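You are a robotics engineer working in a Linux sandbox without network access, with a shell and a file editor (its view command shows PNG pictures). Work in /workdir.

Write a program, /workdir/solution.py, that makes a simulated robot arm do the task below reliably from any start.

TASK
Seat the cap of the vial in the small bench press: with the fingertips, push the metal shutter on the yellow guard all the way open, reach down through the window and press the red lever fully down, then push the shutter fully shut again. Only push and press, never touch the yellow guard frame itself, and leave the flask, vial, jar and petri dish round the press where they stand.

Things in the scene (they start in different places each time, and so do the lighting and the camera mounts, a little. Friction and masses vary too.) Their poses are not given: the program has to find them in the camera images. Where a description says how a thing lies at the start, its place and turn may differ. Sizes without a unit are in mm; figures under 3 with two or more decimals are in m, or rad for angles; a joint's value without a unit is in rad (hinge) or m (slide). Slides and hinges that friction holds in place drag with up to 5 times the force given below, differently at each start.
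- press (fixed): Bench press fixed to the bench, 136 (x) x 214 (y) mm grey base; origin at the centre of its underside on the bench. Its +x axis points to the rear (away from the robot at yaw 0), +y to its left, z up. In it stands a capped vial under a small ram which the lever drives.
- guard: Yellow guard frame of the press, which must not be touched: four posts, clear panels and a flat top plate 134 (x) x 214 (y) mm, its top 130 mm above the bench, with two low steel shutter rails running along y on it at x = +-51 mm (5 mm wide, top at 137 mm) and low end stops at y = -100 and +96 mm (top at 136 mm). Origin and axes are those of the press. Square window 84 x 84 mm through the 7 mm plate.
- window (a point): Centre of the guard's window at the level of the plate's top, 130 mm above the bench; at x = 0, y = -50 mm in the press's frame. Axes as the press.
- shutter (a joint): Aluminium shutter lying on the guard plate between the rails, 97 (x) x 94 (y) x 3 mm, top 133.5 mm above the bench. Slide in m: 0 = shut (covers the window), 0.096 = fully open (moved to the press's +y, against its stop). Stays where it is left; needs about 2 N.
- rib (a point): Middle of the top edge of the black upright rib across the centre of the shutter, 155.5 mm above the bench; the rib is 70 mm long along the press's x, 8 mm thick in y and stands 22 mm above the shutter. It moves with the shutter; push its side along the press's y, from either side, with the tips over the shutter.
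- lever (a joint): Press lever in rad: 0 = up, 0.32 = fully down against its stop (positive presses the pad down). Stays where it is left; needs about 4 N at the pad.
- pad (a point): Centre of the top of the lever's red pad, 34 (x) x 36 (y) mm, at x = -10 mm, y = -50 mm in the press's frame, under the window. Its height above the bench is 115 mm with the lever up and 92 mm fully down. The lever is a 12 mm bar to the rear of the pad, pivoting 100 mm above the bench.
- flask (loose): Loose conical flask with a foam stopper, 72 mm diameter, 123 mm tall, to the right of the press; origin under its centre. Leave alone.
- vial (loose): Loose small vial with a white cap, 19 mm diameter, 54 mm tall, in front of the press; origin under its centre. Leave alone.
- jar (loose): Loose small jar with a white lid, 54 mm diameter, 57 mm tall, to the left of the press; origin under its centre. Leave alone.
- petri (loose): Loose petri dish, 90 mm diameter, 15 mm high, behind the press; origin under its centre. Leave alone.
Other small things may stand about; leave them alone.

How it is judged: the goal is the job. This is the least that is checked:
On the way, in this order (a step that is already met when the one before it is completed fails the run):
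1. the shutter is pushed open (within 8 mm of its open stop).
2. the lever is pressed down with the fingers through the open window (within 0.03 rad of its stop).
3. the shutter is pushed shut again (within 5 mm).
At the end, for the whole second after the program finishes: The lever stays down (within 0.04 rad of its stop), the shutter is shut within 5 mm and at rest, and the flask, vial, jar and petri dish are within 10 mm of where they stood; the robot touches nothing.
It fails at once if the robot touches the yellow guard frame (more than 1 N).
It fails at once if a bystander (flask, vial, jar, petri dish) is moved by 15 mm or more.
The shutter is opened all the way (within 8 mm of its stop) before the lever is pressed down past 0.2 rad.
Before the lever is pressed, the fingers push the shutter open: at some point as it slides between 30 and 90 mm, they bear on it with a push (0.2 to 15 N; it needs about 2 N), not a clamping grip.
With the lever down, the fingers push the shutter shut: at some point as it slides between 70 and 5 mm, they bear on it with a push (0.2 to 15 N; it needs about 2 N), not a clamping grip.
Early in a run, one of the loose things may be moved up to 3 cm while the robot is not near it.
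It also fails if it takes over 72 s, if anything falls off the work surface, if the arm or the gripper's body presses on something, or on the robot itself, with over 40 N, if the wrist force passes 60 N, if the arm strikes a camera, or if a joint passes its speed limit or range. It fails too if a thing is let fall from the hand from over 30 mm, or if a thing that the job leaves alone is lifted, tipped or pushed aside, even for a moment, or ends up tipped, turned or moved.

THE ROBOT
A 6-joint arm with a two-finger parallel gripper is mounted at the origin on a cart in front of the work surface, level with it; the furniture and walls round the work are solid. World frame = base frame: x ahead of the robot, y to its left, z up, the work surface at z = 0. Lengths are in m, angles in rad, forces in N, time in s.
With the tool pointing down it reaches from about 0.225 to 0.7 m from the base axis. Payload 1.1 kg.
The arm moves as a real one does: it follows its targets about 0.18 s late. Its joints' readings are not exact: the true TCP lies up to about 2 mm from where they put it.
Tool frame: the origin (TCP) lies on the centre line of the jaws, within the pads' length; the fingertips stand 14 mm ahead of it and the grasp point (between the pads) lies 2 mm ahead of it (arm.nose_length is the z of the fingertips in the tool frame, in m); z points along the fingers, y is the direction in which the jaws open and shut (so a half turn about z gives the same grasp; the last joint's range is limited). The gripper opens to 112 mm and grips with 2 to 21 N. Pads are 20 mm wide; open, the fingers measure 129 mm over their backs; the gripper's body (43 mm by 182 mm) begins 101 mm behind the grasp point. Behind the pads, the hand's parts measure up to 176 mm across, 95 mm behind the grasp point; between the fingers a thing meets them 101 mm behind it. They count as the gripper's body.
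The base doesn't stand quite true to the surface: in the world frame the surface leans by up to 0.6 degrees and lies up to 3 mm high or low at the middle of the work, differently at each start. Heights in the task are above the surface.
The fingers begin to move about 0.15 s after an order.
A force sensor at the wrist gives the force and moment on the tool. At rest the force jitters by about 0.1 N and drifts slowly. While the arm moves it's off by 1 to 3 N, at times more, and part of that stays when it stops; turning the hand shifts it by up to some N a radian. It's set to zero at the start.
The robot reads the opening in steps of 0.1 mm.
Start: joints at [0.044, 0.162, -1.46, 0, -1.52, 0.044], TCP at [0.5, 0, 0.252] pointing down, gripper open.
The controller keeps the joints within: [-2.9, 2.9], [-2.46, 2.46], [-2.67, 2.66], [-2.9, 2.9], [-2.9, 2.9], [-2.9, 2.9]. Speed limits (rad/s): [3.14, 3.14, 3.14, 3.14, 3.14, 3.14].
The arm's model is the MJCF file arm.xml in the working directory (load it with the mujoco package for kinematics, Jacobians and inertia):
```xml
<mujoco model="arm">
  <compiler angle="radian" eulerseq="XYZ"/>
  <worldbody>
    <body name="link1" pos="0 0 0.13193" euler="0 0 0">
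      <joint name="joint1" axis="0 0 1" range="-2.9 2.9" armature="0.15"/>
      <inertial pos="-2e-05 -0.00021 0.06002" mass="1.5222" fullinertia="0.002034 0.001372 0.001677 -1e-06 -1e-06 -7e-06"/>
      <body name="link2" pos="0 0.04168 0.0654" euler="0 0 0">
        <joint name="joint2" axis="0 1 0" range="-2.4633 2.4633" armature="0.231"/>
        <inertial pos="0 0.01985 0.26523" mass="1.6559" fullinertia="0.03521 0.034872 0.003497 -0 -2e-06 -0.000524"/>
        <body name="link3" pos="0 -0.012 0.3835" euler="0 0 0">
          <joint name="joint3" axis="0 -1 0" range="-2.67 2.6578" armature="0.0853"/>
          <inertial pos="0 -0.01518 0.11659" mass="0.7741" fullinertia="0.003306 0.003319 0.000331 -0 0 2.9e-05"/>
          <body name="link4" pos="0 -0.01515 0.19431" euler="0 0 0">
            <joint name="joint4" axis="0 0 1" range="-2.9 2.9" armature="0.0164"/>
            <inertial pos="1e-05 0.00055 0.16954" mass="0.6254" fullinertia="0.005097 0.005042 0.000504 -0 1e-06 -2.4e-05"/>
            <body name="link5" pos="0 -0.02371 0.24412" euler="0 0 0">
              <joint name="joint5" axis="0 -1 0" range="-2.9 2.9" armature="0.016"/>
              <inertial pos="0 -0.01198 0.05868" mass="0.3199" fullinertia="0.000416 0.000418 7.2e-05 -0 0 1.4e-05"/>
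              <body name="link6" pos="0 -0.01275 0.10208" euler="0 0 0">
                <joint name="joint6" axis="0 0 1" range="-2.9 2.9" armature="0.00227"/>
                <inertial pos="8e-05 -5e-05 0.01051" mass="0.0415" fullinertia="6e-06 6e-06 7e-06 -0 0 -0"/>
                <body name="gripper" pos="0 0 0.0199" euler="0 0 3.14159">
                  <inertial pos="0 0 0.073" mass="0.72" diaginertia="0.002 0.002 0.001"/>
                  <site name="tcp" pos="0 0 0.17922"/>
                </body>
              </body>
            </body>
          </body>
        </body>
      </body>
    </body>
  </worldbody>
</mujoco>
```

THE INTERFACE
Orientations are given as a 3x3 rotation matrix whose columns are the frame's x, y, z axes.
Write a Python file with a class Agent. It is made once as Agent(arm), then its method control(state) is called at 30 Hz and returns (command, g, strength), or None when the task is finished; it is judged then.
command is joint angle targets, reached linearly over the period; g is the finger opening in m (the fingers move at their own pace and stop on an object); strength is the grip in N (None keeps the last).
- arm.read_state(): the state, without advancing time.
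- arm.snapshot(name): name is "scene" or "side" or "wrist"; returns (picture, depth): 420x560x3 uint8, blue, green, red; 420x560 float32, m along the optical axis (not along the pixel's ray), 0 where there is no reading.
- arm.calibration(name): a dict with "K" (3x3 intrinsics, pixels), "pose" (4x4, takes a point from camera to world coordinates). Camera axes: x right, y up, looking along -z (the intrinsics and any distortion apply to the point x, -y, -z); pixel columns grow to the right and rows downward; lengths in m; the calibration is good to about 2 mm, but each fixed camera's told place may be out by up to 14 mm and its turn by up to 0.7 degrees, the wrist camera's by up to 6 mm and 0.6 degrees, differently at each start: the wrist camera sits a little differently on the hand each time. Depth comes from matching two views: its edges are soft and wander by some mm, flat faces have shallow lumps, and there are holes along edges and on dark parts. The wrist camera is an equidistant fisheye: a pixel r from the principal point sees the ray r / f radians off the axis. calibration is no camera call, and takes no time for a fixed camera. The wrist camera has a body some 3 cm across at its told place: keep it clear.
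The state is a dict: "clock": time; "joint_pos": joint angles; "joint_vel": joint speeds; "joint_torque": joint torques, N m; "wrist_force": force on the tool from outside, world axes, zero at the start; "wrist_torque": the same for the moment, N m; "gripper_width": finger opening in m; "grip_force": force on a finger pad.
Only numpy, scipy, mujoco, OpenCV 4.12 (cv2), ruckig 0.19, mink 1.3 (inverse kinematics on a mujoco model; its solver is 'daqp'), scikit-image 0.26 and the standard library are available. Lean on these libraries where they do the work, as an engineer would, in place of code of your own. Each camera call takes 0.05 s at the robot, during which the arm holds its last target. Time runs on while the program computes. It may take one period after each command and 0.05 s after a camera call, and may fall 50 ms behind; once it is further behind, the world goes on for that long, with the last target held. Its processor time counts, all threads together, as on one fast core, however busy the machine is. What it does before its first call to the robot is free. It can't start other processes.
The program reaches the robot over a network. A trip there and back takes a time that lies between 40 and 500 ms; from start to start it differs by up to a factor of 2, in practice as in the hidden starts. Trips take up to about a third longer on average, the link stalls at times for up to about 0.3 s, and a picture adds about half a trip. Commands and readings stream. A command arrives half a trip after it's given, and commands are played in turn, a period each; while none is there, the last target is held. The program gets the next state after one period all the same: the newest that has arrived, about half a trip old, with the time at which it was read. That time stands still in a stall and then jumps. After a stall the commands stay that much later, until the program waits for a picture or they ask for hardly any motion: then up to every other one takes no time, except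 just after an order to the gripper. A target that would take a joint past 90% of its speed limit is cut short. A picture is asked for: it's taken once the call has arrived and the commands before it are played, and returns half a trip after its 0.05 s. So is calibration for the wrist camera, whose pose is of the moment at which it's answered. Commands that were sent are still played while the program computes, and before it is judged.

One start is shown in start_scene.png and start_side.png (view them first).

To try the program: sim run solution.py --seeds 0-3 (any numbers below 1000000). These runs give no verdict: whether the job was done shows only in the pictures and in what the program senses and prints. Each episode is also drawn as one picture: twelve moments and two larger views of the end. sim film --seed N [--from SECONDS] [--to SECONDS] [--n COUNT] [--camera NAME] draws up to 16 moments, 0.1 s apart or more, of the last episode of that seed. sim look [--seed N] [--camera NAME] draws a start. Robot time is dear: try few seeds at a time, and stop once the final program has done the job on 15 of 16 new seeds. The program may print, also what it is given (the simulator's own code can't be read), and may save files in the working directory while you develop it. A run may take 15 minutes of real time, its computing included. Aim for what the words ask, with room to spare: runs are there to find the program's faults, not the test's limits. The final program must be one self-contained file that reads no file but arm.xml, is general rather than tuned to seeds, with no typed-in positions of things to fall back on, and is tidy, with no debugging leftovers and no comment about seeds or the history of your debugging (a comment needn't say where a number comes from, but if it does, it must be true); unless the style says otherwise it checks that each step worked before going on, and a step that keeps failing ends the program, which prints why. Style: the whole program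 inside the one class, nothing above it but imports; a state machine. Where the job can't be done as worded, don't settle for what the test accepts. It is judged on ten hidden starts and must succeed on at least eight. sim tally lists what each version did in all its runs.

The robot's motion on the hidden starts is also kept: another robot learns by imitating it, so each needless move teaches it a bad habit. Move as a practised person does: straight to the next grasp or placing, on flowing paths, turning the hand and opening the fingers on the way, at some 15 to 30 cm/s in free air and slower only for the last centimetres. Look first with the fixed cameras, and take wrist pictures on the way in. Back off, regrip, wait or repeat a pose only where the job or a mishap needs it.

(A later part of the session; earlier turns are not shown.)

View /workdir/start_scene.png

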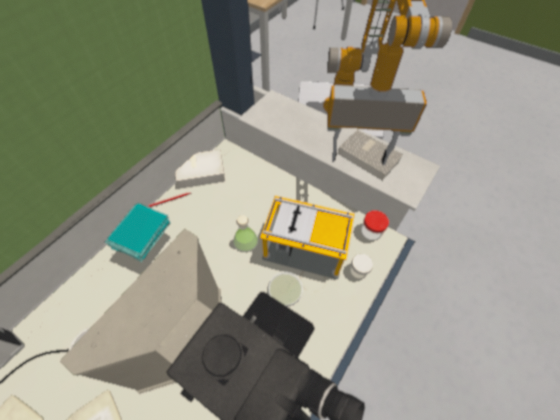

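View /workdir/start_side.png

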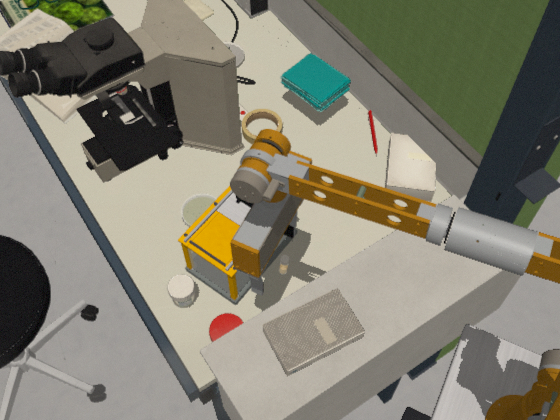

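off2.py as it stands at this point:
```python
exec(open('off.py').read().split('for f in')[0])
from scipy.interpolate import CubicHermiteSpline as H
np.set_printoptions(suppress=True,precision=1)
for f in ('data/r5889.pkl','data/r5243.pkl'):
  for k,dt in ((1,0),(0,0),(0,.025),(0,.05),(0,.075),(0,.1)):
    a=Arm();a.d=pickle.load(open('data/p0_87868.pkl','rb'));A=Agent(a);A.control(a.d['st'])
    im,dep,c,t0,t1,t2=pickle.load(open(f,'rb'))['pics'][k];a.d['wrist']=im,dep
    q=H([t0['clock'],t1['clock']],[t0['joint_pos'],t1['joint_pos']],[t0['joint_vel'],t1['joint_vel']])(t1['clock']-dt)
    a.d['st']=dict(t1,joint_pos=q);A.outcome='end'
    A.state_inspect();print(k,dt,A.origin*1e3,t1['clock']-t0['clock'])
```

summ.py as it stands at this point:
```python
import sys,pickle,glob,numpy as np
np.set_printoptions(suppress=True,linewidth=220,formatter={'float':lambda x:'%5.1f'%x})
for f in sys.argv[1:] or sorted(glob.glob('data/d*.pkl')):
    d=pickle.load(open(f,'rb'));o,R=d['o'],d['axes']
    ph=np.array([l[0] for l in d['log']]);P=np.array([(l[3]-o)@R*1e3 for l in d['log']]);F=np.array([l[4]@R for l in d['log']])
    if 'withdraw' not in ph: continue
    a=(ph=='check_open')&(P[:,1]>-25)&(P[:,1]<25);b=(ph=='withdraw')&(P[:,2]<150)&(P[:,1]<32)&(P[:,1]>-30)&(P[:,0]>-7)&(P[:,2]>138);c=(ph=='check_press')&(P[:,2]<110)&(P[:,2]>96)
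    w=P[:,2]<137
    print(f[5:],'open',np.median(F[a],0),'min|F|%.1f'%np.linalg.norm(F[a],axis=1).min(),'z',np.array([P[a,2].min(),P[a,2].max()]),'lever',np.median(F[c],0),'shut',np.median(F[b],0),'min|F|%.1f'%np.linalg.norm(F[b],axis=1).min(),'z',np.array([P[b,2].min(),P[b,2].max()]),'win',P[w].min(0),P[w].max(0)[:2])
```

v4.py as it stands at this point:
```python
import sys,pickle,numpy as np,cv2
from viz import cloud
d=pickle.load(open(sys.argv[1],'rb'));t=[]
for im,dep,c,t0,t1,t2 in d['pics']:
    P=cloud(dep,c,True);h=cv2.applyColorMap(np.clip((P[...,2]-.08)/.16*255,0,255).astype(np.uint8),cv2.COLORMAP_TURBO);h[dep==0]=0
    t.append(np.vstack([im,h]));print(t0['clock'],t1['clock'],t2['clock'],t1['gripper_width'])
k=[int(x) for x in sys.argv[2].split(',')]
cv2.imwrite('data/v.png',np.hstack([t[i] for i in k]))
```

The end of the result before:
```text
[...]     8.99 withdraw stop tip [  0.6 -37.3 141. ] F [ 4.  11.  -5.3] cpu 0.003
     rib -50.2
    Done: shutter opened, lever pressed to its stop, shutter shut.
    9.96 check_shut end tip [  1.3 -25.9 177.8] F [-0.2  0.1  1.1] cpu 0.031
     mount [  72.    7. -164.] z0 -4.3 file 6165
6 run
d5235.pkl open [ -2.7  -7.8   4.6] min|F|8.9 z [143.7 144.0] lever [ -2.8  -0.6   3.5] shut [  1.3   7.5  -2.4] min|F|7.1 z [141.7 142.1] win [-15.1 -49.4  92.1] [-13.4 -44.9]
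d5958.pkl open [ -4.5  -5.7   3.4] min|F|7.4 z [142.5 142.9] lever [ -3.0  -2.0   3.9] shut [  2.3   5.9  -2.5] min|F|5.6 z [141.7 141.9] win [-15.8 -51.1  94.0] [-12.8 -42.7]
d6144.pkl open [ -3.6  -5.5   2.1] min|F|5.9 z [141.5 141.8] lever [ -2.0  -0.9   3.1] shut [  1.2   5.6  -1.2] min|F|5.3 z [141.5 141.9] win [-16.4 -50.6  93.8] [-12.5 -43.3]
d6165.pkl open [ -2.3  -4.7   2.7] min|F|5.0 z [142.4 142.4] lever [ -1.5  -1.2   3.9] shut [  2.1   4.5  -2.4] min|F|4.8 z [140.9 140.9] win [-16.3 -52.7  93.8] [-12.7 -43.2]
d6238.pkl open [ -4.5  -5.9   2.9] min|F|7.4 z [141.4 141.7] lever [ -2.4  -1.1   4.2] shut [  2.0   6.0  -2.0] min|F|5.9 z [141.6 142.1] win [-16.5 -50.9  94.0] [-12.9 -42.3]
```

```bash
cd /workdir; cat > fault_tail.py <<'E'

_B=Agent
class Agent(_B):
    n=0
    def push(s,legs,start,stop,speed):
        super().push(legs,start,stop,speed);s.n+=1
        if CUT(s.n):
            stop=s.to_world(np.array(stop));T=s.stroke['targets'];al=s.stroke['push']['along']
            k=max(i for i,t in enumerate(T) if (t[:3]-stop)@al<-0.008);s.stroke['targets']=T[:k]+[T[k]]*8
E
{ cat dbg.py fault_tail.py; echo "CUT=lambda n:n%2==1"; } > fault1.py; { cat dbg.py fault_tail.py; echo "CUT=lambda n:n>1"; } > fault2.py; sim run fault1.py --seeds 12; sim run fault2.py --seeds 13; cat solution.py
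```

```text
seed 12: ran (17.26 s)
  peaks (forces smoothed over 0.04 s; joint_speed as a share of its limit): {'wrist_N': 21.18, 'joint_speed': 0.29}
  printed:
     plate scene (array([ 649.3, -150.3,  123.7]), np.float64(-60.6), np.float64(1.0018))
    0.00 locate None tip [-203.7  -55.6  238.3] F [0. 0. 0.] cpu 0.069
     plate wrist (array([ 644.2, -154.7,  135.8]), np.float64(-61.1), np.float64(1.013))
     rib -33.7
    1.78 inspect end tip [  0.9 -71.5 186.6] F [-0.   0.1  0.2] cpu 0.071
     rib 30.7
    Trying again: the shutter's open stop was not felt (end).
    3.38 check_open end tip [ -1.1  14.9 142. ] F [-2.8 -5.1  2.4] cpu 0.033
     plate wrist (array([ 642.5, -148.7,  131.6]), np.float64(-61.1), np.float64(1.0005))
     rib 32.2
    4.45 inspect end tip [  2.3   2.3 177.5] F [0.  0.3 0.8] cpu 0.060
     rib 45.9
    6.03 check_open stop tip [ -0.9  33.  142.3] F [ -5.7 -11.7   4.8] cpu 0.027
    Trying again: the lever did not reach its stop (end, tips at 0.108 m).
    7.59 check_press end tip [-14.1 -49.  108.1] F [-0.5  0.2  3.1] cpu 0.000
    8.22 press end tip [-13.  -50.6 131.2] F [-0.8  0.9 -0.7] cpu 0.002
    9.55 check_press stop tip [-13.9 -49.8  92. ] F [-3.6 -3.6 12.2] cpu 0.004
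    12.15 withdraw end tip [ -0.5 -17.3 140.1] F [ 2.3  5.6 -2.3] cpu 0.004
     rib -35.1
    Trying again: the shutter is 0.0149 m open.
    13.09 check_shut end tip [ -0.2  -4.5 177.5] F [0.2 0.2 0.5] cpu 0.031
    14.84 withdraw stop tip [ -1.9 -38.  143.9] F [ 2.7 12.8 -4.1] cpu 0.001
     rib -50.5
    Done: shutter opened, lever pressed to its stop, shutter shut.
    15.78 check_shut end tip [  1.2 -27.  179.3] F [-0.1  0.1 -0.1] cpu 0.028
     mount [  65.5    9.7 -157.7] z0 1.5 file 6426
seed 12 drawn, picture: /workdir/pics/film_25_12.png
1 run
seed 13: ran (10.47 s)
  peaks (forces smoothed over 0.04 s; joint_speed as a share of its limit): {'wrist_N': 17.3, 'joint_speed': 0.14}
  printed:
     plate scene (array([ 537.6, -123.7,  129.2]), np.float64(-36.1), np.float64(1.0018))
    0.00 locate None tip [-105.4   78.9  238.3] F [0. 0. 0.] cpu 0.100
     plate wrist (array([ 536.6, -133.8,  133.2]), np.float64(-35.3), np.float64(1.0129))
     rib -44.3
    1.60 inspect end tip [ -6.7 -71.2 187.2] F [-0.   0.6 -0.2] cpu 0.080
     rib 46.3
    3.90 check_open stop tip [ -1.5  34.1 142.2] F [ -4.4 -11.1   4.9] cpu 0.049
    Trying again: the lever did not reach its stop (end, tips at 0.106 m).
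    5.47 check_press end tip [-14.5 -49.4 106.1] F [-3.7 -0.3  3.3] cpu 0.004
    6.11 press end tip [-14.2 -50.  132.5] F [-0.1  0.9 -0.2] cpu 0.002
    Trying again: the lever did not reach its stop (end, tips at 0.104 m).
    6.97 check_press end tip [-14.2 -49.9 104.4] F [-0.5 -0.5 -0.8] cpu 0.004
    7.61 press end tip [-14.2 -50.1 133.3] F [-0.5 -0.8  0.5] cpu 0.003
    Giving up: the lever did not reach its stop (end, tips at 0.104 m).
    8.47 check_press end tip [-14.1 -50.1 104.4] F [-0.7  0.1 -0.7] cpu 0.004
     mount [  67.6    6.  -159.3] z0 -0.6 file 5375
seed 13 drawn, picture: /workdir/pics/film_26_13.png
1 run
import cv2
import mink
import mujoco
import numpy as np
from scipy.ndimage import gaussian_filter1d
from scipy.spatial.transform import Rotation


class Agent:
    """Opens the guard's shutter, presses the lever and shuts the shutter, with closed fingertips.

    A state machine. Each state is a method that may look and may plan one stroke of the hand,
    and returns the state to enter when that stroke has ended:

        locate -> inspect -> open -> check_open -> press -> check_press -> shut -> withdraw
        -> check_shut -> done

    A step that fails is tried again; after TRIES failures the program prints why and ends.
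    Lengths are in m. Positions of the hand are those of the fingertips.
    """

    PERIOD = 1 / 30
    TRIES = 3
    GRIP = 10.0
    PICTURE_AGE = 0.06          # a picture is this much older than the state that comes with it

    # The press, in its own frame.
    PLATE_SIZE = np.array([0.134, 0.214])
    PLATE_Z = 0.130
    WINDOW_Y, WINDOW_HALF = -0.050, 0.042
    RIB_SHUT, RIB_OPEN = -0.050, 0.046
    RIB_HALF, RIB_HALF_LENGTH, RIB_Z = 0.004, 0.035, 0.1555
    PAD_X, PAD_UP, PAD_DOWN = -0.010, 0.115, 0.092
    LEVER_TURN = 0.32

    # The closed fingers in the tool frame: half size of the tips, and the back end of the pads.
    TIP_X, TIP_Y, PAD_BACK_Z = 0.0075, 0.0085, -0.0224

    # Where the tips work.
    PUSH_Z = 0.143              # beside the rib, above the shutter and the rails
    CLEAR_Z = 0.172             # passing over the rib
    LOOK_Z = 0.185              # the wrist camera sees the whole plate
    RUN_UP = 0.014              # gap to the rib when coming down beside it
    PRESS_X = PAD_X - 0.004     # the tips' rear edge bears on the tilting pad, near its middle

    # Motion.
    FREE_SPEED, PUSH_SPEED, PRESS_SPEED, FEEL_SPEED = 0.26, 0.12, 0.07, 0.025
    ACCEL = 0.7
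    TURN_RADIUS = 0.15          # length of path that counts as one radian of turning

    # Touch.
    BUMP_FORCE, MAX_FORCE = 12.0, 42.0
    STOP_RISE, STOP_SLACK = 4.0, 0.001      # at a stop the force rises while the tips stand still
    STOP_WINDOW = 0.005         # how far short of its expected place a stop is believed
    OVERTRAVEL = 0.035          # the arm yields under load, so its target must run past a stop
    SHUTTER_TOLERANCE = 0.003

    def __init__(self, arm):
        self.arm = arm
        self.nose = arm.nose_length
        self.model = mujoco.MjModel.from_xml_path("arm.xml")
        self.data = mujoco.MjData(self.model)
        self.config = mink.Configuration(self.model)
        self.task = mink.FrameTask("tcp", "site", position_cost=1.0, orientation_cost=0.3)

        self.phase = "locate"
        self.failures = {}
        self.state = None
        self.tip = None             # measured position of the tips
        self.force = None           # force on the tool, less the sensor's offset
        self.force_offset = np.zeros(3)
        self.target = None          # commanded x, y, z, yaw of the tips
        self.stroke = None          # the motion under way
        self.outcome = None         # how the last one ended: "end", "stop", "bump" or "overload"

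        self.rays = {}              # per camera, each pixel's ray at unit depth
        self.mount = None           # wrist camera in the tool frame
        self.depth_scale = 1.0
        self.origin = None          # the press's frame
        self.axes = None
        self.yaw = None             # the hand's yaw, jaws along the shutter's travel
        self.rib_y = None

    def control(self, state):
        self.state = state
        self.tip = self.tool_pose(state["joint_pos"])[:3] @ [0, 0, self.nose, 1]
        self.force = state["wrist_force"] - self.force_offset
        if self.stroke is not None:
            self.outcome = self.stroke_outcome()
            if self.outcome is not None:
                self.stroke = None
        while self.stroke is None:
            if self.phase == "done":
                return None
            self.phase = getattr(self, "state_" + self.phase)()
        self.target = self.stroke["targets"].pop(0)
        return self.solve_joints(), 0.0, self.GRIP

    # ------------------------------------------------------------------ states

    def state_locate(self):
        """Find the press from afar and carry the hand over the shutter, closing the fingers."""
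        if self.mount is None:
            tool = self.tool_pose(self.state["joint_pos"])
            self.config.update(self.state["joint_pos"])
            self.target = np.append(self.tip, np.arctan2(tool[1, 0], tool[0, 0]))
            camera = self.arm.calibration("wrist")
            self.mount = np.linalg.inv(tool) @ camera["pose"]
            self.rays["wrist"] = self.pixel_rays(camera["K"], fisheye=True)
        for name in ("scene", "side", "wrist"):
            plate = self.find_plate(self.look(name), tolerance=0.025)
            if plate is not None:
                centre, yaw, _ = plate
                self.set_press(np.append(centre[:2], 0.0), yaw)
                self.rib_y = self.RIB_SHUT
                self.move([self.leg(0, self.beside_rib(+1), self.LOOK_Z)], wait=0.1)
                return "inspect"
        return self.retry("locate", "no camera shows the guard's plate", "locate")

    def state_inspect(self):
        """Measure the press and the rib from close by, relative to the fingers."""
        if self.outcome != "end":
            self.move([self.leg(*self.to_press(self.tip + [0, 0, 0.02]))], wait=0.2)
            return self.retry("approach", "the hand met something above the press", "locate")
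        view = self.look("wrist")
        plate = self.find_plate(view, tolerance=0.012)
        if plate is None:
            return self.retry("inspect", "the wrist camera does not show the whole plate", "locate")
        centre, yaw, scale = plate
        centre = view["pose"][:3, 3] + scale * (centre - view["pose"][:3, 3])
        self.depth_scale *= scale

        error = self.camera_error(self.cloud(view))
        if error is None:
            self.move([self.leg(*self.to_press(self.target[:3]))], wait=0.2)
            return self.retry("calibrate", "the closed fingers are not in view", "inspect")
        self.mount[:3, 3] -= error
        self.set_press(centre - view["tool"][:3, :3] @ error - [0, 0, self.PLATE_Z], yaw)
        self.force_offset = view["state"]["wrist_force"]

        self.rib_y = self.find_rib(self.cloud(view))
        if self.rib_y is None:
            return self.retry("inspect", "the shutter's rib is not in view", "inspect")
        return "open"

    def state_open(self):
        self.push_shutter(+1, self.RIB_OPEN, [])
        return "check_open"

    def state_check_open(self):
        """The shutter must be seen at its stop, and the pad in the window."""
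        view = self.look("wrist")
        rib_y = self.find_rib(view)
        if self.outcome != "stop":
            why = f"the shutter's open stop was not felt ({self.outcome})"
        elif rib_y is None or rib_y < self.RIB_OPEN - self.SHUTTER_TOLERANCE:
            why = "the shutter is not seen fully open"
        elif not self.sees_pad(view):
            why = "the red pad is not seen through the window"
        else:
            self.rib_y = self.RIB_OPEN
            return "press"
        self.leave_rib(+1)
        return self.retry("open", why, "inspect")

    def state_press(self):
        x, y = self.PRESS_X, self.WINDOW_Y
        edge_rise = (x + self.TIP_X - self.PAD_X) * np.tan(self.LEVER_TURN)
        self.push([self.leg(x, y, self.PUSH_Z + 0.005, corner=0.020)],
                  start=(x, y, self.PAD_UP + 0.004), stop=(x, y, self.PAD_DOWN + edge_rise),
                  speed=self.PRESS_SPEED)
        return "check_press"

    def state_check_press(self):
        """The tips must have met a hard stop at the depth of the lever's."""
        if self.outcome == "stop":
            return "shut"
        depth = self.to_press(self.tip)[2]
        self.move([self.leg(self.PRESS_X, self.WINDOW_Y, self.PUSH_Z + 0.005)])
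        return self.retry("press", f"the lever did not reach its stop ({self.outcome}, "
                                   f"tips at {depth:.3f} m)", "press")

    def state_shut(self):
        """Rise, pass over the rib and push it back."""
        x, y, z = self.to_press(self.target[:3])
        rise = [self.leg(x, y, self.CLEAR_Z, corner=0.035)] if z < self.PLATE_Z else []
        self.push_shutter(-1, self.RIB_SHUT, rise)
        return "withdraw"

    def state_withdraw(self):
        self.leave_rib(-1)
        return "check_shut"

    def state_check_shut(self):
        rib_y = self.find_rib(self.look("wrist"))
        if rib_y is None:
            return self.retry("verify", "the shutter's rib is not in view", "check_shut")
        if rib_y > self.RIB_SHUT + self.SHUTTER_TOLERANCE:
            self.rib_y = rib_y
            return self.retry("shut", f"the shutter is {rib_y - self.RIB_SHUT:.4f} m open", "shut")
        print("Done: shutter opened, lever pressed to its stop, shutter shut.")
        return "done"

    def retry(self, step, why, phase):
        """Count a failure of the step; go on with `phase`, or end if it has failed too often."""
        self.failures[step] = self.failures.get(step, 0) + 1
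        if self.failures[step] >= self.TRIES:
            print(f"Giving up: {why}.")
            return "done"
        print(f"Trying again: {why}.")
        return phase

    # ------------------------------------------------------------------ strokes

    def beside_rib(self, direction):
        """The y at which the tips come down to push the rib in the given direction."""
        return self.rib_y - direction * (self.RIB_HALF + self.TIP_Y + self.RUN_UP)

    def push_shutter(self, direction, rib_goal, legs):
        y = self.beside_rib(direction)
        legs = legs + [self.leg(0, y, self.CLEAR_Z, corner=0.018),
                       self.leg(0, y, self.PUSH_Z, corner=0.010)]
        self.push(legs, start=(0, y + direction * self.RUN_UP * 0.8, self.PUSH_Z),
                  stop=(0, rib_goal - direction * (self.RIB_HALF + self.TIP_Y), self.PUSH_Z),
                  speed=self.PUSH_SPEED)

    def leave_rib(self, direction):
        """Back away from the rib, so as not to drag it, and rise."""
        _, y, z = self.to_press(self.tip) - [0, direction * 0.012, 0]
        self.move([self.leg(0, y, z, corner=0.012), self.leg(0, y, self.LOOK_Z)], wait=0.1)

    def push(self, legs, start, stop, speed):
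        """Follow the legs, then push from start towards stop until a hard stop is felt."""
        start, stop = np.array(start), np.array(stop)
        along = (stop - start) / np.linalg.norm(stop - start)
        self.move(legs + [self.leg(*start),
                          self.leg(*(stop - 0.004 * along), speed=speed),
                          self.leg(*(stop + self.OVERTRAVEL * along), speed=self.FEEL_SPEED)],
                  wait=0.4)
        self.stroke["push"] = {"start": self.to_world(start), "along": self.axes @ along,
                               "length": np.linalg.norm(stop - start), "felt": []}

    def leg(self, x, y, z, speed=FREE_SPEED, corner=0.0):
        """A straight run to a point in the press's frame, whose end is rounded into the next."""
        return np.append(self.to_world([x, y, z]), self.yaw), speed, corner

    def move(self, legs, wait=0.0):
        """Start a stroke along the legs; its last target is held for `wait` s."""
        weights = np.array([1, 1, 1, self.TURN_RADIUS])
        knots = [self.target * weights] + [leg[0] * weights for leg in legs]
        points, limits = [knots[0]], [legs[0][1]]
        for i, (_, speed, corner) in enumerate(legs, start=1):
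            here = knots[i]
            back, ahead = points[-1] - here, knots[min(i + 1, len(legs))] - here
            entry = here + back * min(1.0, corner / (np.linalg.norm(back) + 1e-9))
            leave = here + ahead * min(0.6, corner / (np.linalg.norm(ahead) + 1e-9))
            u = np.linspace(0, 1, 21)[1:, None]
            points += list(points[-1] + u * (entry - points[-1]))
            points += list((1 - u) ** 2 * entry + 2 * u * (1 - u) * here + u ** 2 * leave)
            limits += [speed] * (2 * len(u))
        points = np.array(points)
        reached = np.append(0, np.cumsum(np.linalg.norm(np.diff(points, axis=0), axis=1) + 1e-9))
        arc = np.linspace(0, reached[-1], int(reached[-1] / 0.001) + 3)
        points = np.column_stack([np.interp(arc, reached, column) for column in points.T])

        # The fastest speeds that respect each leg, the bends and the acceleration limit.
        heading = gaussian_filter1d(np.gradient(points, arc, axis=0), 2, axis=0, mode="nearest")
        bend = np.linalg.norm(np.gradient(heading, arc, axis=0), axis=1)
        limits = np.minimum(np.interp(arc, reached, limits), np.sqrt(self.ACCEL / (bend + 1e-9)))
        limits[[0, -1]] = 0
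        speed = np.sqrt((limits ** 2 + 2 * self.ACCEL * np.abs(arc[:, None] - arc)).min(axis=1))
        times = np.append(0, np.cumsum(2 * np.diff(arc) / (speed[1:] + speed[:-1])))
        ticks = np.arange(-self.PERIOD, times[-1] + 2 * self.PERIOD + wait, self.PERIOD)
        progress = gaussian_filter1d(np.interp(ticks, times, arc), 1.2, mode="nearest")
        progress[-1] = arc[-1]
        targets = np.column_stack([np.interp(progress, arc, column) for column in points.T]) / weights
        self.stroke = {"targets": list(targets), "unloaded": False, "push": None}

    def stroke_outcome(self):
        """Why the stroke ends now, or None if it goes on."""
        stroke, push = self.stroke, self.stroke["push"]
        load = np.linalg.norm(self.force)
        pushing = False
        if push is not None:
            offset = self.tip - push["start"]
            travel = offset @ push["along"]
            pushing = travel > -0.004 and np.linalg.norm(offset - travel * push["along"]) < 0.010
        if pushing:
            effort = -self.force @ push["along"]
            push["felt"].append((travel, effort))
            stalled = [f for s, f in push["felt"] if s > travel - self.STOP_SLACK]
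            rising = len(stalled) >= 4 and min(stalled[-2:]) > np.median(stalled[:3]) + self.STOP_RISE
            if travel > push["length"] - self.STOP_WINDOW and (rising or load > self.MAX_FORCE):
                return "stop"
        stroke["unloaded"] |= load < self.BUMP_FORCE / 2
        if stroke["unloaded"] and load > (self.MAX_FORCE if pushing else self.BUMP_FORCE):
            return "overload" if pushing else "bump"
        return None if stroke["targets"] else "end"

    # ------------------------------------------------------------------ kinematics

    def tool_pose(self, joints):
        self.data.qpos[:] = joints
        mujoco.mj_kinematics(self.model, self.data)
        site = self.data.site("tcp")
        pose = np.eye(4)
        pose[:3, :3], pose[:3, 3] = site.xmat.reshape(3, 3), site.xpos
        return pose

    def solve_joints(self):
        """Joint angles that put the tips on the target, pointing down."""
        turn = mink.SO3.from_z_radians(self.target[3]) @ mink.SO3.from_x_radians(np.pi)
        tcp = self.target[:3] + [0, 0, self.nose]
        self.task.set_target(mink.SE3.from_rotation_and_translation(turn, tcp))
        for _ in range(3):
            change = mink.solve_ik(self.config, [self.task], 1.0, "daqp", damping=1e-5)
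            self.config.integrate_inplace(change, 1.0)
        return self.config.q.copy()

    def set_press(self, origin, yaw):
        self.origin, self.axes = origin, Rotation.from_euler("z", yaw).as_matrix()
        self.yaw = self.target[3] + (yaw - self.target[3] + np.pi / 2) % np.pi - np.pi / 2

    def to_world(self, point):
        return self.origin + self.axes @ point

    def to_press(self, points):
        return (points - self.origin) @ self.axes

    # ------------------------------------------------------------------ vision

    @staticmethod
    def pixel_rays(K, fisheye):
        row, column = np.mgrid[:420, :560].astype(np.float32)
        x, y = (column - float(K[0, 2])) / float(K[0, 0]), (row - float(K[1, 2])) / float(K[1, 1])
        if fisheye:
            angle = np.hypot(x, y) + 1e-9
            x, y = x * np.tan(angle) / angle, y * np.tan(angle) / angle
        return np.dstack([x, -y, -np.ones_like(x)])

    def look(self, name):
        picture, depth = self.arm.snapshot(name)
        view = {"name": name, "hsv": cv2.cvtColor(picture, cv2.COLOR_BGR2HSV), "depth": depth}
        if name == "wrist":
            state = view["state"] = self.arm.read_state()
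            view["tool"] = self.tool_pose(state["joint_pos"] - self.PICTURE_AGE * state["joint_vel"])
        else:
            camera = self.arm.calibration(name)
            self.rays[name] = self.pixel_rays(camera["K"], fisheye=False)
            view["pose"] = camera["pose"]
        return self.cloud(view)

    def cloud(self, view):
        """Add each pixel's world point to the view, by the present calibration."""
        local = self.rays[view["name"]] * view["depth"][..., None]
        if view["name"] == "wrist":
            local *= self.depth_scale
            view["pose"] = view["tool"] @ self.mount
            view["in_tool"] = cv2.transform(local, self.mount[:3])
        view["points"] = cv2.transform(local, view["pose"][:3])
        return view

    def fingers_mask(self, view):
        box = cv2.inRange(view["in_tool"], (-0.02, -0.025, -0.09), (0.02, 0.025, self.nose - 0.008))
        return (box > 0) & (view["depth"] > 0)

    def camera_error(self, view):
        """How far from their true place the wrist camera sees the closed fingers, or None."""
        points = view["in_tool"][self.fingers_mask(view)]
        tips = points[points[:, 2] > self.nose - 0.030]
        if view["state"]["gripper_width"] > 0.003 or len(tips) < 100:
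            return None
        face_x = np.median(tips[:, 0])
        face = tips[np.abs(tips[:, 0] - face_x) < 0.0015]
        error = np.array([face_x - self.TIP_X, np.percentile(face[:, 1], [10, 90]).mean(), 0])
        offsets = points - error - [0, 0, self.PAD_BACK_Z]
        pad_back = offsets[(np.abs(offsets) < [0.005, 0.0025, 0.012]).all(axis=1)]
        if len(pad_back) < 20:
            return None
        error[2] = np.median(pad_back[:, 2])
        return error

    def find_plate(self, view, tolerance):
        """Centre and yaw of the guard's top, and its true size over its seen size; or None."""
        points, eye = view["points"], view["pose"][:3, 3]
        yellow = cv2.inRange(view["hsv"], (17, 140, 40), (37, 255, 255)) > 0
        rows, columns = np.nonzero(yellow & (view["depth"] > 0)
                                   & (np.abs(points[..., 2] - self.PLATE_Z) < 0.035))
        found = points[rows, columns]
        distance = np.hypot(found[:, 0], found[:, 1])
        keep = (distance > 0.2) & (distance < 0.9)
        rows, columns, found = rows[keep], columns[keep], found[keep]
        if len(found) < 200:
            return None

        # The largest yellow patch on a map seen from above, bridged across the rails.
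        cells = ((found[:, :2] - found[:, :2].min(0)) / 0.004).astype(int)
        seen = np.zeros(cells.max(0) + 1, np.uint8)
        seen[tuple(cells.T)] = 1
        _, labels, stats, _ = cv2.connectedComponentsWithStats(cv2.dilate(seen, np.ones((5, 5))))
        patch = labels == 1 + np.argmax(stats[1:, cv2.CC_STAT_AREA])
        yellow_centre = found[:, :2].min(0) + 0.004 * (np.argwhere(patch & (seen > 0)).mean(0) + 0.5)
        keep = patch[tuple(cells.T)]
        rows, columns, found = rows[keep], columns[keep], found[keep]

        design = np.column_stack([found[:, :2], np.ones(len(found))])
        plane = np.array([0, 0, np.median(found[:, 2])])
        for band in (0.006, 0.003, 0.003):
            keep = np.abs(design @ plane - found[:, 2]) < band
            plane = np.linalg.lstsq(design[keep], found[keep, 2], rcond=None)[0]

        # Depth is soft at edges, so the outline is the colour's, cast onto the plane.
        keep = np.abs(design @ plane - found[:, 2]) < 0.005
        top = np.zeros(yellow.shape, np.uint8)
        top[rows[keep], columns[keep]] = 1
        top = (cv2.dilate(top, np.ones((3, 3))) > 0) & yellow
        rays = self.rays[view["name"]][top] @ view["pose"][:3, :3].T
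        normal = np.array([-plane[0], -plane[1], 1])
        outline = eye + rays * ((plane[2] - normal @ eye) / (rays @ normal))[:, None]
        corners = cv2.boxPoints(cv2.minAreaRect(1000 * outline[:, :2].astype(np.float32))) / 1000.0
        short, long = sorted([corners[1] - corners[0], corners[2] - corners[1]], key=np.linalg.norm)
        size = np.linalg.norm([short, long], axis=1)
        if np.abs(size - self.PLATE_SIZE).max() > tolerance:
            return None

        middle = corners.mean(0)
        if (yellow_centre - middle) @ long < 0:     # the shutter hides the yellow on the -y side
            long = -long
        centre = np.append(middle, plane @ [*middle, 1])
        return centre, float(np.arctan2(-long[0], long[1])), self.PLATE_SIZE.sum() / size.sum()

    def press_points(self, view, mask):
        return self.to_press(view["points"][mask & (view["depth"] > 0)])

    def find_rib(self, view):
        """The rib's y in the press's frame, or None."""
        fingers = cv2.morphologyEx(self.fingers_mask(view).astype(np.uint8), cv2.MORPH_OPEN, np.ones((3, 3)))
        fingers = cv2.dilate(fingers, np.ones((17, 17))) > 0
        high = np.abs(view["points"][..., 2] - self.origin[2] - self.RIB_Z) < 0.008
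        x, y, _ = self.press_points(view, high & ~fingers).T
        y = y[(np.abs(x) < self.RIB_HALF_LENGTH) & (y > self.RIB_SHUT - 0.015) & (y < self.RIB_OPEN + 0.015)]
        if len(y) < 40:
            return None
        y = y[np.abs(y - np.median(y)) < 2 * self.RIB_HALF]
        return np.percentile(y, [10, 90]).mean() if len(y) >= 40 else None

    def sees_pad(self, view):
        """Whether the red pad shows under the window."""
        hue, saturation, value = cv2.split(view["hsv"])
        x, y, z = self.press_points(view, ((hue < 9) | (hue > 170)) & (saturation > 120) & (value > 20)).T
        inside = ((np.abs(x) < self.WINDOW_HALF) & (np.abs(y - self.WINDOW_Y) < self.WINDOW_HALF)
                  & (z > self.PAD_DOWN - 0.015))
        return inside.sum() > 200
```

```bash
cd /workdir; cp solution.py prev.py; python - <<'E'
s=open('solution.py').read()
def rep(a,b):
    global s
    assert s.count(a)==1,a
    s=s.replace(a,b)
rep('''"unloaded": False, "push": None}''','''"from": self.tip, "unloaded": False, "push": None}''')
rep('''        stroke["unloaded"] |= load < self.BUMP_FORCE / 2
''','''        # A stroke may begin pressed against a stop: watch for bumps once it has left it.
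        stroke["unloaded"] |= load < self.BUMP_FORCE / 2 and np.linalg.norm(self.tip - stroke["from"]) > 0.003
''')
rep('''    def state_check_shut(self):
''','''    def state_check_shut(self):
        """The hand must be free, and the shutter seen at its stop."""
        if self.outcome != "end":
            return self.retry("withdraw", "the hand did not come free of the shutter", "withdraw")
''')
rep('''    def state_open(self):
''','''    def state_open(self):
        """Come down beside the rib and push it to the open stop."""
''')
rep('''    def state_press(self):
''','''    def state_press(self):
        """Reach down through the window and press the pad to the lever's stop."""
''')
rep('''    def fingers_mask(self, view):
        box = cv2.inRange(view["in_tool"], (-0.02, -0.025, -0.09), (0.02, 0.025, self.nose - 0.008))
        return (box > 0) & (view["depth"] > 0)
''','''    def fingers_mask(self, view, margin):
        """The pixels on the lower part of the closed fingers, or within the margin of it."""
        x, y = self.TIP_X + margin, self.TIP_Y + margin
        box = cv2.inRange(view["in_tool"], (-x, -y, -0.05), (x, y, self.nose - 0.008))
        return (box > 0) & (view["depth"] > 0)
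''')
rep('view["in_tool"][self.fingers_mask(view)]','view["in_tool"][self.fingers_mask(view, margin=0.013)]')
rep('''        fingers = cv2.morphologyEx(self.fingers_mask(view).astype(np.uint8), cv2.MORPH_OPEN, np.ones((3, 3)))
        fingers = cv2.dilate(fingers, np.ones((17, 17))) > 0
''','''        fingers = self.fingers_mask(view, margin=0.002).astype(np.uint8)
        fingers = cv2.dilate(cv2.erode(fingers, np.ones((3, 3))), np.ones((19, 19))) > 0
''')
rep('''        y = y[(np.abs(x) < self.RIB_HALF_LENGTH) & (y > self.RIB_SHUT - 0.015) & (y < self.RIB_OPEN + 0.015)]
''','''        on_track = (y > self.RIB_SHUT - 0.015) & (y < self.RIB_OPEN + 0.015)
        y = y[on_track & (np.abs(x) < self.RIB_HALF_LENGTH)]
''')
open('solution.py','w').write(s)
E
cat > v10.py <<'E'
import pickle,glob,numpy as np,solution,prev
class Arm: nose_length=.014
K=pickle.load(open('data/p0_87868.pkl','rb'))['wrist_cal']['K'];pc=np.percentile;N=[0]
def P(y,q): N[0]=len(y);return pc(y,q)
np.percentile=P
for f in sorted(glob.glob('data/d*.pkl')):
    d=pickle.load(open(f,'rb'));s=f
    for M in (prev,solution):
        A=M.Agent(Arm);A.mount=d['mount'];A.depth_scale=d['scale'];A.origin=d['o'];A.axes=d['axes'];A.rays['wrist']=A.pixel_rays(K,True)
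        for v in d['pics'][1:4]: s+=' %6.1f(%4d)'%(A.find_rib(A.cloud(v))*1e3,N[0])
        s+=str(np.round(A.camera_error(A.cloud(d['pics'][1]))*1e3,1))+' |'
    print(s)
E
python v10.py; awk 'length>112' solution.py
```

```text
data/d5235.pkl  -40.0( 892)   46.2( 291)  -49.8(1115)[-0. -0. -0.] |  -39.9( 946)   46.5( 543)  -49.8(1141)[-0. -0. -0.] |
data/d5375.pkl  -44.3(1159)   46.3( 346)[-0. -0.  0.] |  -44.3(1179)   46.7( 694)[-0. -0.  0.] |
data/d5958.pkl  -26.9( 888)   46.5( 307)  -49.8( 903)[-0.  0.  0.] |  -27.1(1009)   46.8( 598)  -49.8( 903)[0. 0. 0.] |
data/d6144.pkl  -32.8(1110)   46.6( 287)  -49.7(1155)[ 0.4 -0.   0. ] |  -32.8(1110)   46.6( 567)  -49.7(1197)[ 0.4 -0.   0. ] |
data/d6165.pkl  -25.9( 990)   46.4( 238)  -50.2( 920)[ 0.  -0.   0.1] |  -25.9( 990)   46.7( 573)  -50.2( 931)[ 0.  -0.   0.1] |
data/d6238.pkl  -43.1(1197)   47.0( 356)  -49.4(1221)[ 0. -0. -0.] |  -43.1(1197)   47.1( 696)  -49.3(1277)[ 0. -0. -0.] |
data/d6426.pkl  -33.8(1004)   30.7( 292)   32.2( 984)[-0.1 -0.1 -0.1] |  -33.9(1034)   30.8( 524)   32.2(1026)[-0.1 -0.1 -0.1] |
```

```bash
cd /workdir; sim run solution.py --seeds 100-107
```

```text
seed 100: ran (11.17 s)
  peaks (forces smoothed over 0.04 s; joint_speed as a share of its limit): {'wrist_N': 24.36, 'joint_speed': 0.27}
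  printed:
    Done: shutter opened, lever pressed to its stop, shutter shut.
seed 101: ran (11.74 s)
  peaks (forces smoothed over 0.04 s; joint_speed as a share of its limit): {'wrist_N': 21.58, 'joint_speed': 0.15}
  printed:
    Done: shutter opened, lever pressed to its stop, shutter shut.
seed 102: ran (11.37 s)
  peaks (forces smoothed over 0.04 s; joint_speed as a share of its limit): {'wrist_N': 26.56, 'joint_speed': 0.24}
  printed:
    Done: shutter opened, lever pressed to its stop, shutter shut.
seed 103: ran (11.23 s)
  peaks (forces smoothed over 0.04 s; joint_speed as a share of its limit): {'wrist_N': 22.7, 'joint_speed': 0.15}
  printed:
    Done: shutter opened, lever pressed to its stop, shutter shut.
seed 104: ran (10.92 s)
  peaks (forces smoothed over 0.04 s; joint_speed as a share of its limit): {'wrist_N': 24.91, 'joint_speed': 0.14}
  printed:
    Done: shutter opened, lever pressed to its stop, shutter shut.
seed 105: ran (11.03 s)
  peaks (forces smoothed over 0.04 s; joint_speed as a share of its limit): {'wrist_N': 24.9, 'joint_speed': 0.14}
  printed:
    Done: shutter opened, lever pressed to its stop, shutter shut.
seed 106: ran (12.12 s)
  peaks (forces smoothed over 0.04 s; joint_speed as a share of its limit): {'wrist_N': 23.73, 'joint_speed': 0.15}
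  printed:
    Done: shutter opened, lever pressed to its stop, shutter shut.
seed 107: ran (12.72 s)
  peaks (forces smoothed over 0.04 s; joint_speed as a share of its limit): {'wrist_N': 22.4, 'joint_speed': 0.22}
  printed:
    Done: shutter opened, lever pressed to its stop, shutter shut.
seed 100 drawn, picture: /workdir/pics/film_34_100.png
seed 101 drawn, picture: /workdir/pics/film_34_101.png
seed 102 drawn, picture: /workdir/pics/film_34_102.png
seed 103 drawn, picture: /workdir/pics/film_34_103.png
seed 104 drawn, picture: /workdir/pics/film_34_104.png
seed 105 drawn, picture: /workdir/pics/film_34_105.png
seed 106 drawn, picture: /workdir/pics/film_34_106.png
seed 107 drawn, picture: /workdir/pics/film_34_107.png
8 run
```

```bash
cd /workdir; sim run solution.py --seeds 108-115; sim film --seed 107 --from 1.8 --to 11 --n 16 --camera wrist
```

```text
seed 108: ran (10.9 s)
  peaks (forces smoothed over 0.04 s; joint_speed as a share of its limit): {'wrist_N': 22.41, 'joint_speed': 0.14}
  printed:
    Done: shutter opened, lever pressed to its stop, shutter shut.
seed 109: ran (11.35 s)
  peaks (forces smoothed over 0.04 s; joint_speed as a share of its limit): {'wrist_N': 23.25, 'joint_speed': 0.32}
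  printed:
    Done: shutter opened, lever pressed to its stop, shutter shut.
seed 110: ran (10.81 s)
  peaks (forces smoothed over 0.04 s; joint_speed as a share of its limit): {'wrist_N': 21.74, 'joint_speed': 0.14}
  printed:
    Done: shutter opened, lever pressed to its stop, shutter shut.
seed 111: ran (12.19 s)
  peaks (forces smoothed over 0.04 s; joint_speed as a share of its limit): {'wrist_N': 24.91, 'joint_speed': 0.15}
  printed:
    Done: shutter opened, lever pressed to its stop, shutter shut.
seed 112: ran (11.73 s)
  peaks (forces smoothed over 0.04 s; joint_speed as a share of its limit): {'wrist_N': 26.09, 'joint_speed': 0.18}
  printed:
    Done: shutter opened, lever pressed to its stop, shutter shut.
seed 113: ran (12.26 s)
  peaks (forces smoothed over 0.04 s; joint_speed as a share of its limit): {'wrist_N': 24.4, 'joint_speed': 0.15}
  printed:
    Done: shutter opened, lever pressed to its stop, shutter shut.
seed 114: ran (11.08 s)
  peaks (forces smoothed over 0.04 s; joint_speed as a share of its limit): {'wrist_N': 25.53, 'joint_speed': 0.16}
  printed:
    Done: shutter opened, lever pressed to its stop, shutter shut.
seed 115: ran (11.72 s)
  peaks (forces smoothed over 0.04 s; joint_speed as a share of its limit): {'wrist_N': 25.14, 'joint_speed': 0.17}
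  printed:
    Done: shutter opened, lever pressed to its stop, shutter shut.
seed 108 drawn, picture: /workdir/pics/film_42_108.png
seed 109 drawn, picture: /workdir/pics/film_42_109.png
seed 110 drawn, picture: /workdir/pics/film_42_110.png
seed 111 drawn, picture: /workdir/pics/film_42_111.png
seed 112 drawn, picture: /workdir/pics/film_42_112.png
seed 113 drawn, picture: /workdir/pics/film_42_113.png
seed 114 drawn, picture: /workdir/pics/film_42_114.png
seed 115 drawn, picture: /workdir/pics/film_42_115.png
8 run
picture: /workdir/pics/part_0_107.png
```

```bash
cd /workdir; python - <<'E'
import cv2,glob,numpy as np
t=[]
for s in range(100,116):
    im=cv2.imread(glob.glob('pics/film_*_%d.png'%s)[0]);c=cv2.resize(im[675:1075,:600],(480,320));cv2.putText(c,str(s),(400,25),0,.8,(0,0,255),2);t.append(c)
cv2.imwrite('data/v.png',np.vstack([np.hstack(t[i:i+4]) for i in range(0,16,4)]))
E
sim tally solution.py
```

View /workdir/data/v.png

View /workdir/pics/part_0_107.png

```text
version 1, probe.py: 6 runs, on seeds 0-5; peak wrist force 0 N, highest fall 0 mm, largest shift of a thing to be left alone 0 mm
version 2, proto.py: 2 runs, on seeds 0-1; peak wrist force 38 N, highest fall 0 mm, largest shift of a thing to be left alone 0 mm
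version 3, dbg.py: 2 runs, on seeds 0-1; peak wrist force 3 N, highest fall 0 mm, largest shift of a thing to be left alone 0 mm
version 4, dbg.py: 2 runs, on seeds 0-1; peak wrist force 28 N, highest fall 0 mm, largest shift of a thing to be left alone 0 mm
version 5, dbg.py: 6 runs, on seeds 2-7; peak wrist force 28 N, highest fall 0 mm, largest shift of a thing to be left alone 1 mm
version 6, dbg.py: 6 runs, on seeds 3-4,8-11; peak wrist force 28 N, highest fall 0 mm, largest shift of a thing to be left alone 1 mm
version 7, fault1.py: 1 runs, on seeds 12; peak wrist force 21 N, highest fall 0 mm, largest shift of a thing to be left alone 0 mm
version 8, fault2.py: 1 runs, on seeds 13; peak wrist force 17 N, highest fall 0 mm, largest shift of a thing to be left alone 1 mm
version 9, solution.py as it stands: 16 runs, on seeds 100-115; peak wrist force 27 N, highest fall 0 mm, largest shift of a thing to be left alone 0 mm
```

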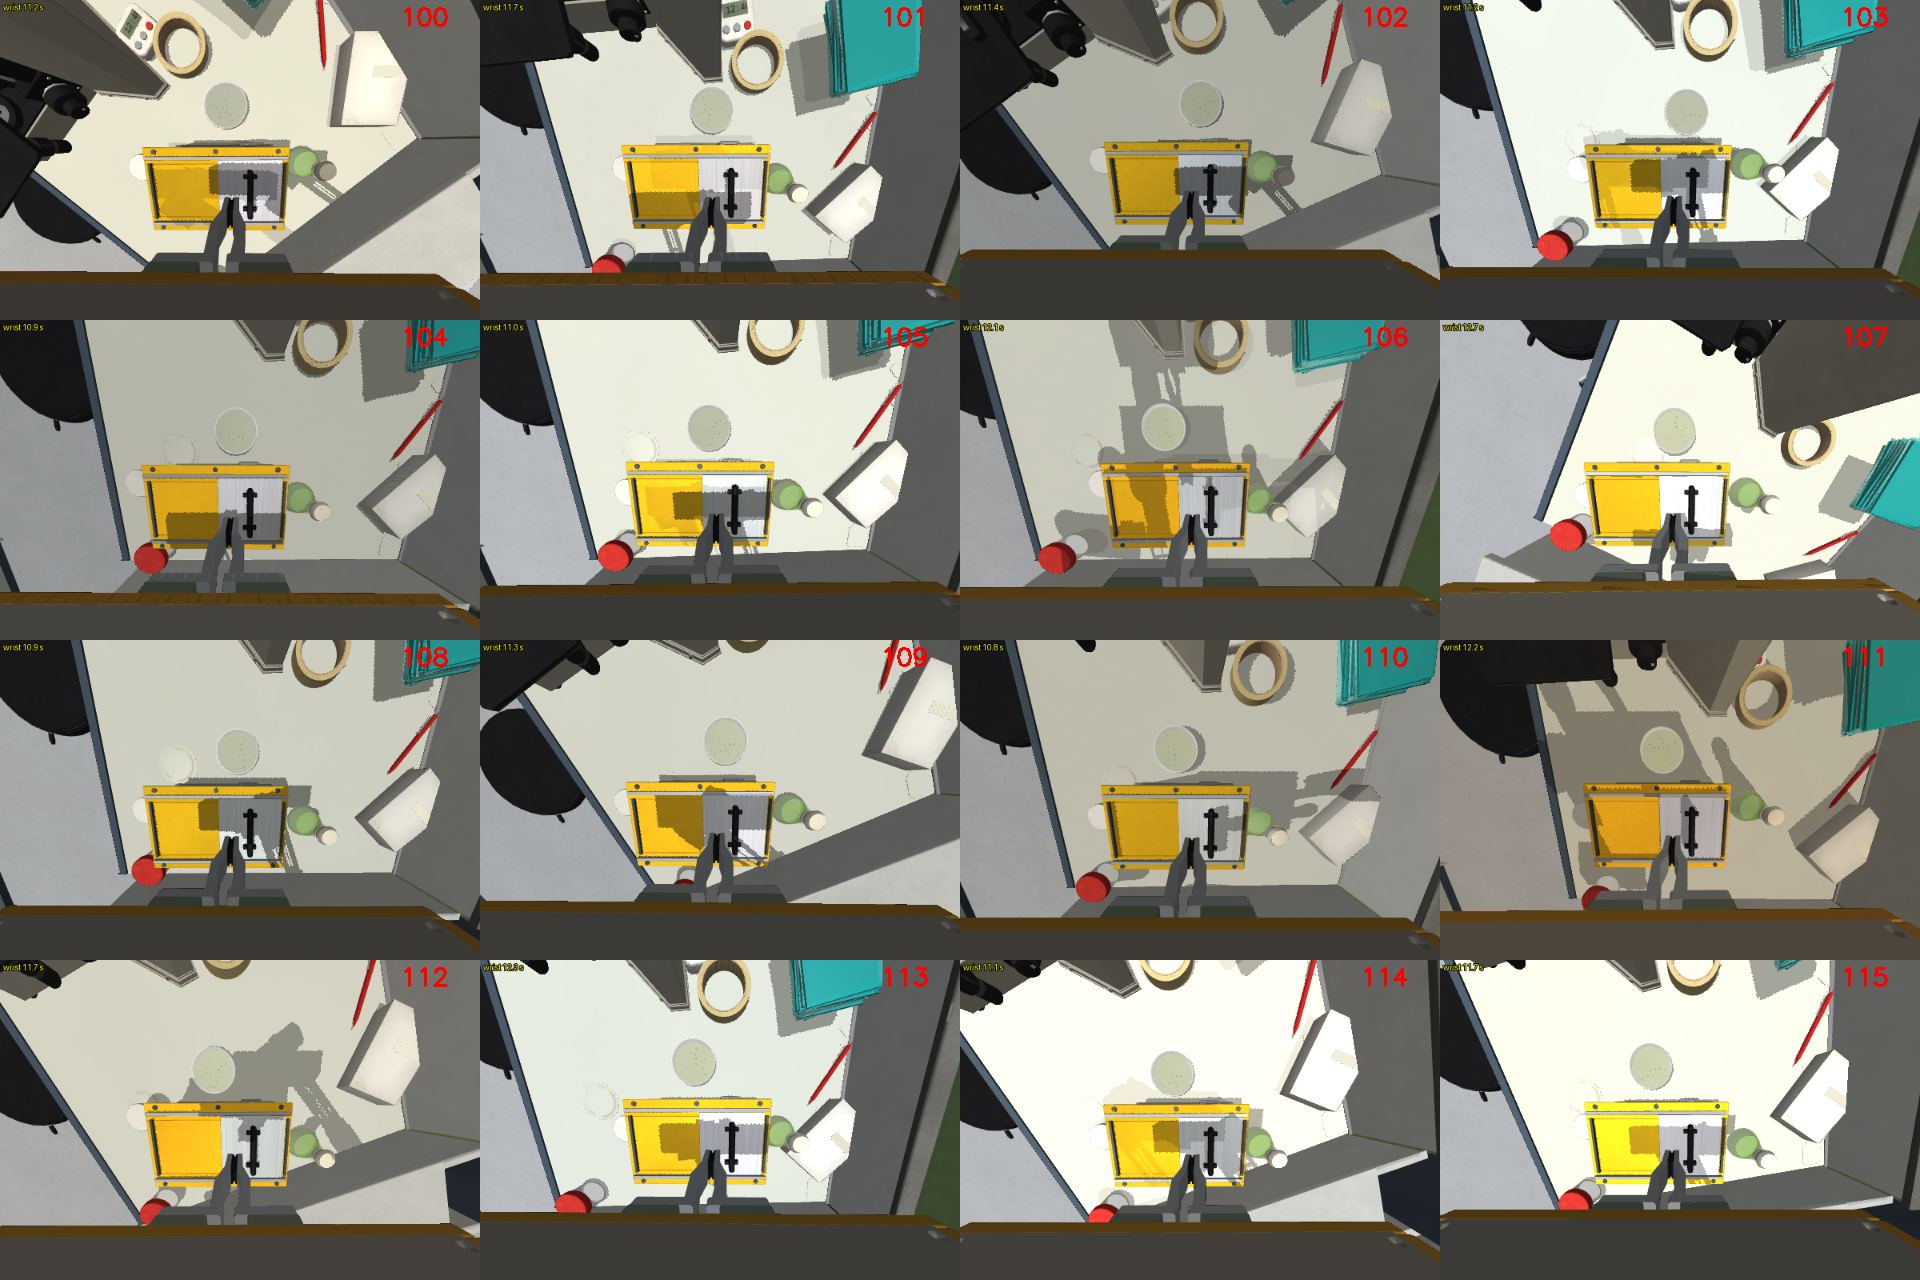

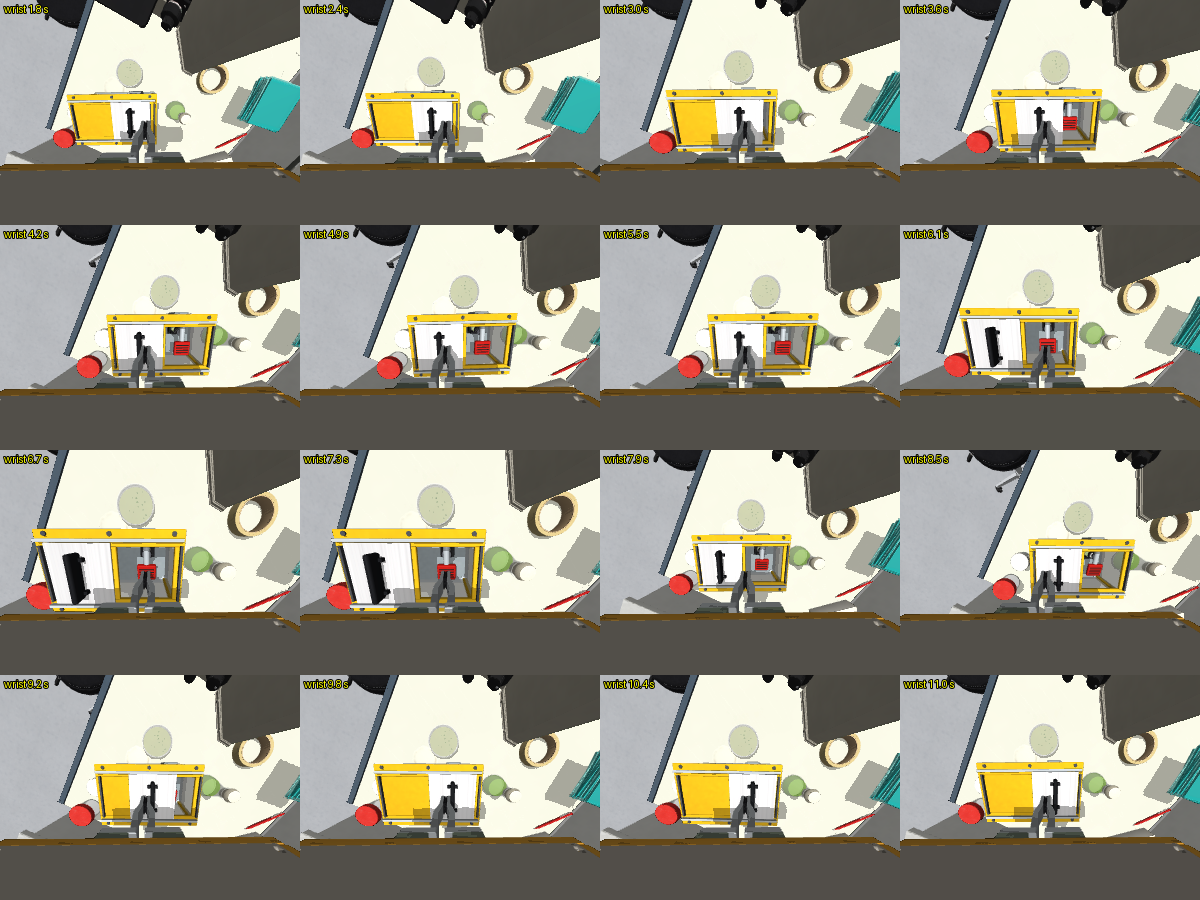

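```bash
cd /workdir; mkdir -p dev; for f in *.py; do [ $f != solution.py ] && mv $f dev/; done; mv data dev/; rm -rf __pycache__; ls
```

```text
arm.xml
dev
pics
solution.py
start_scene.png
start_side.png
```

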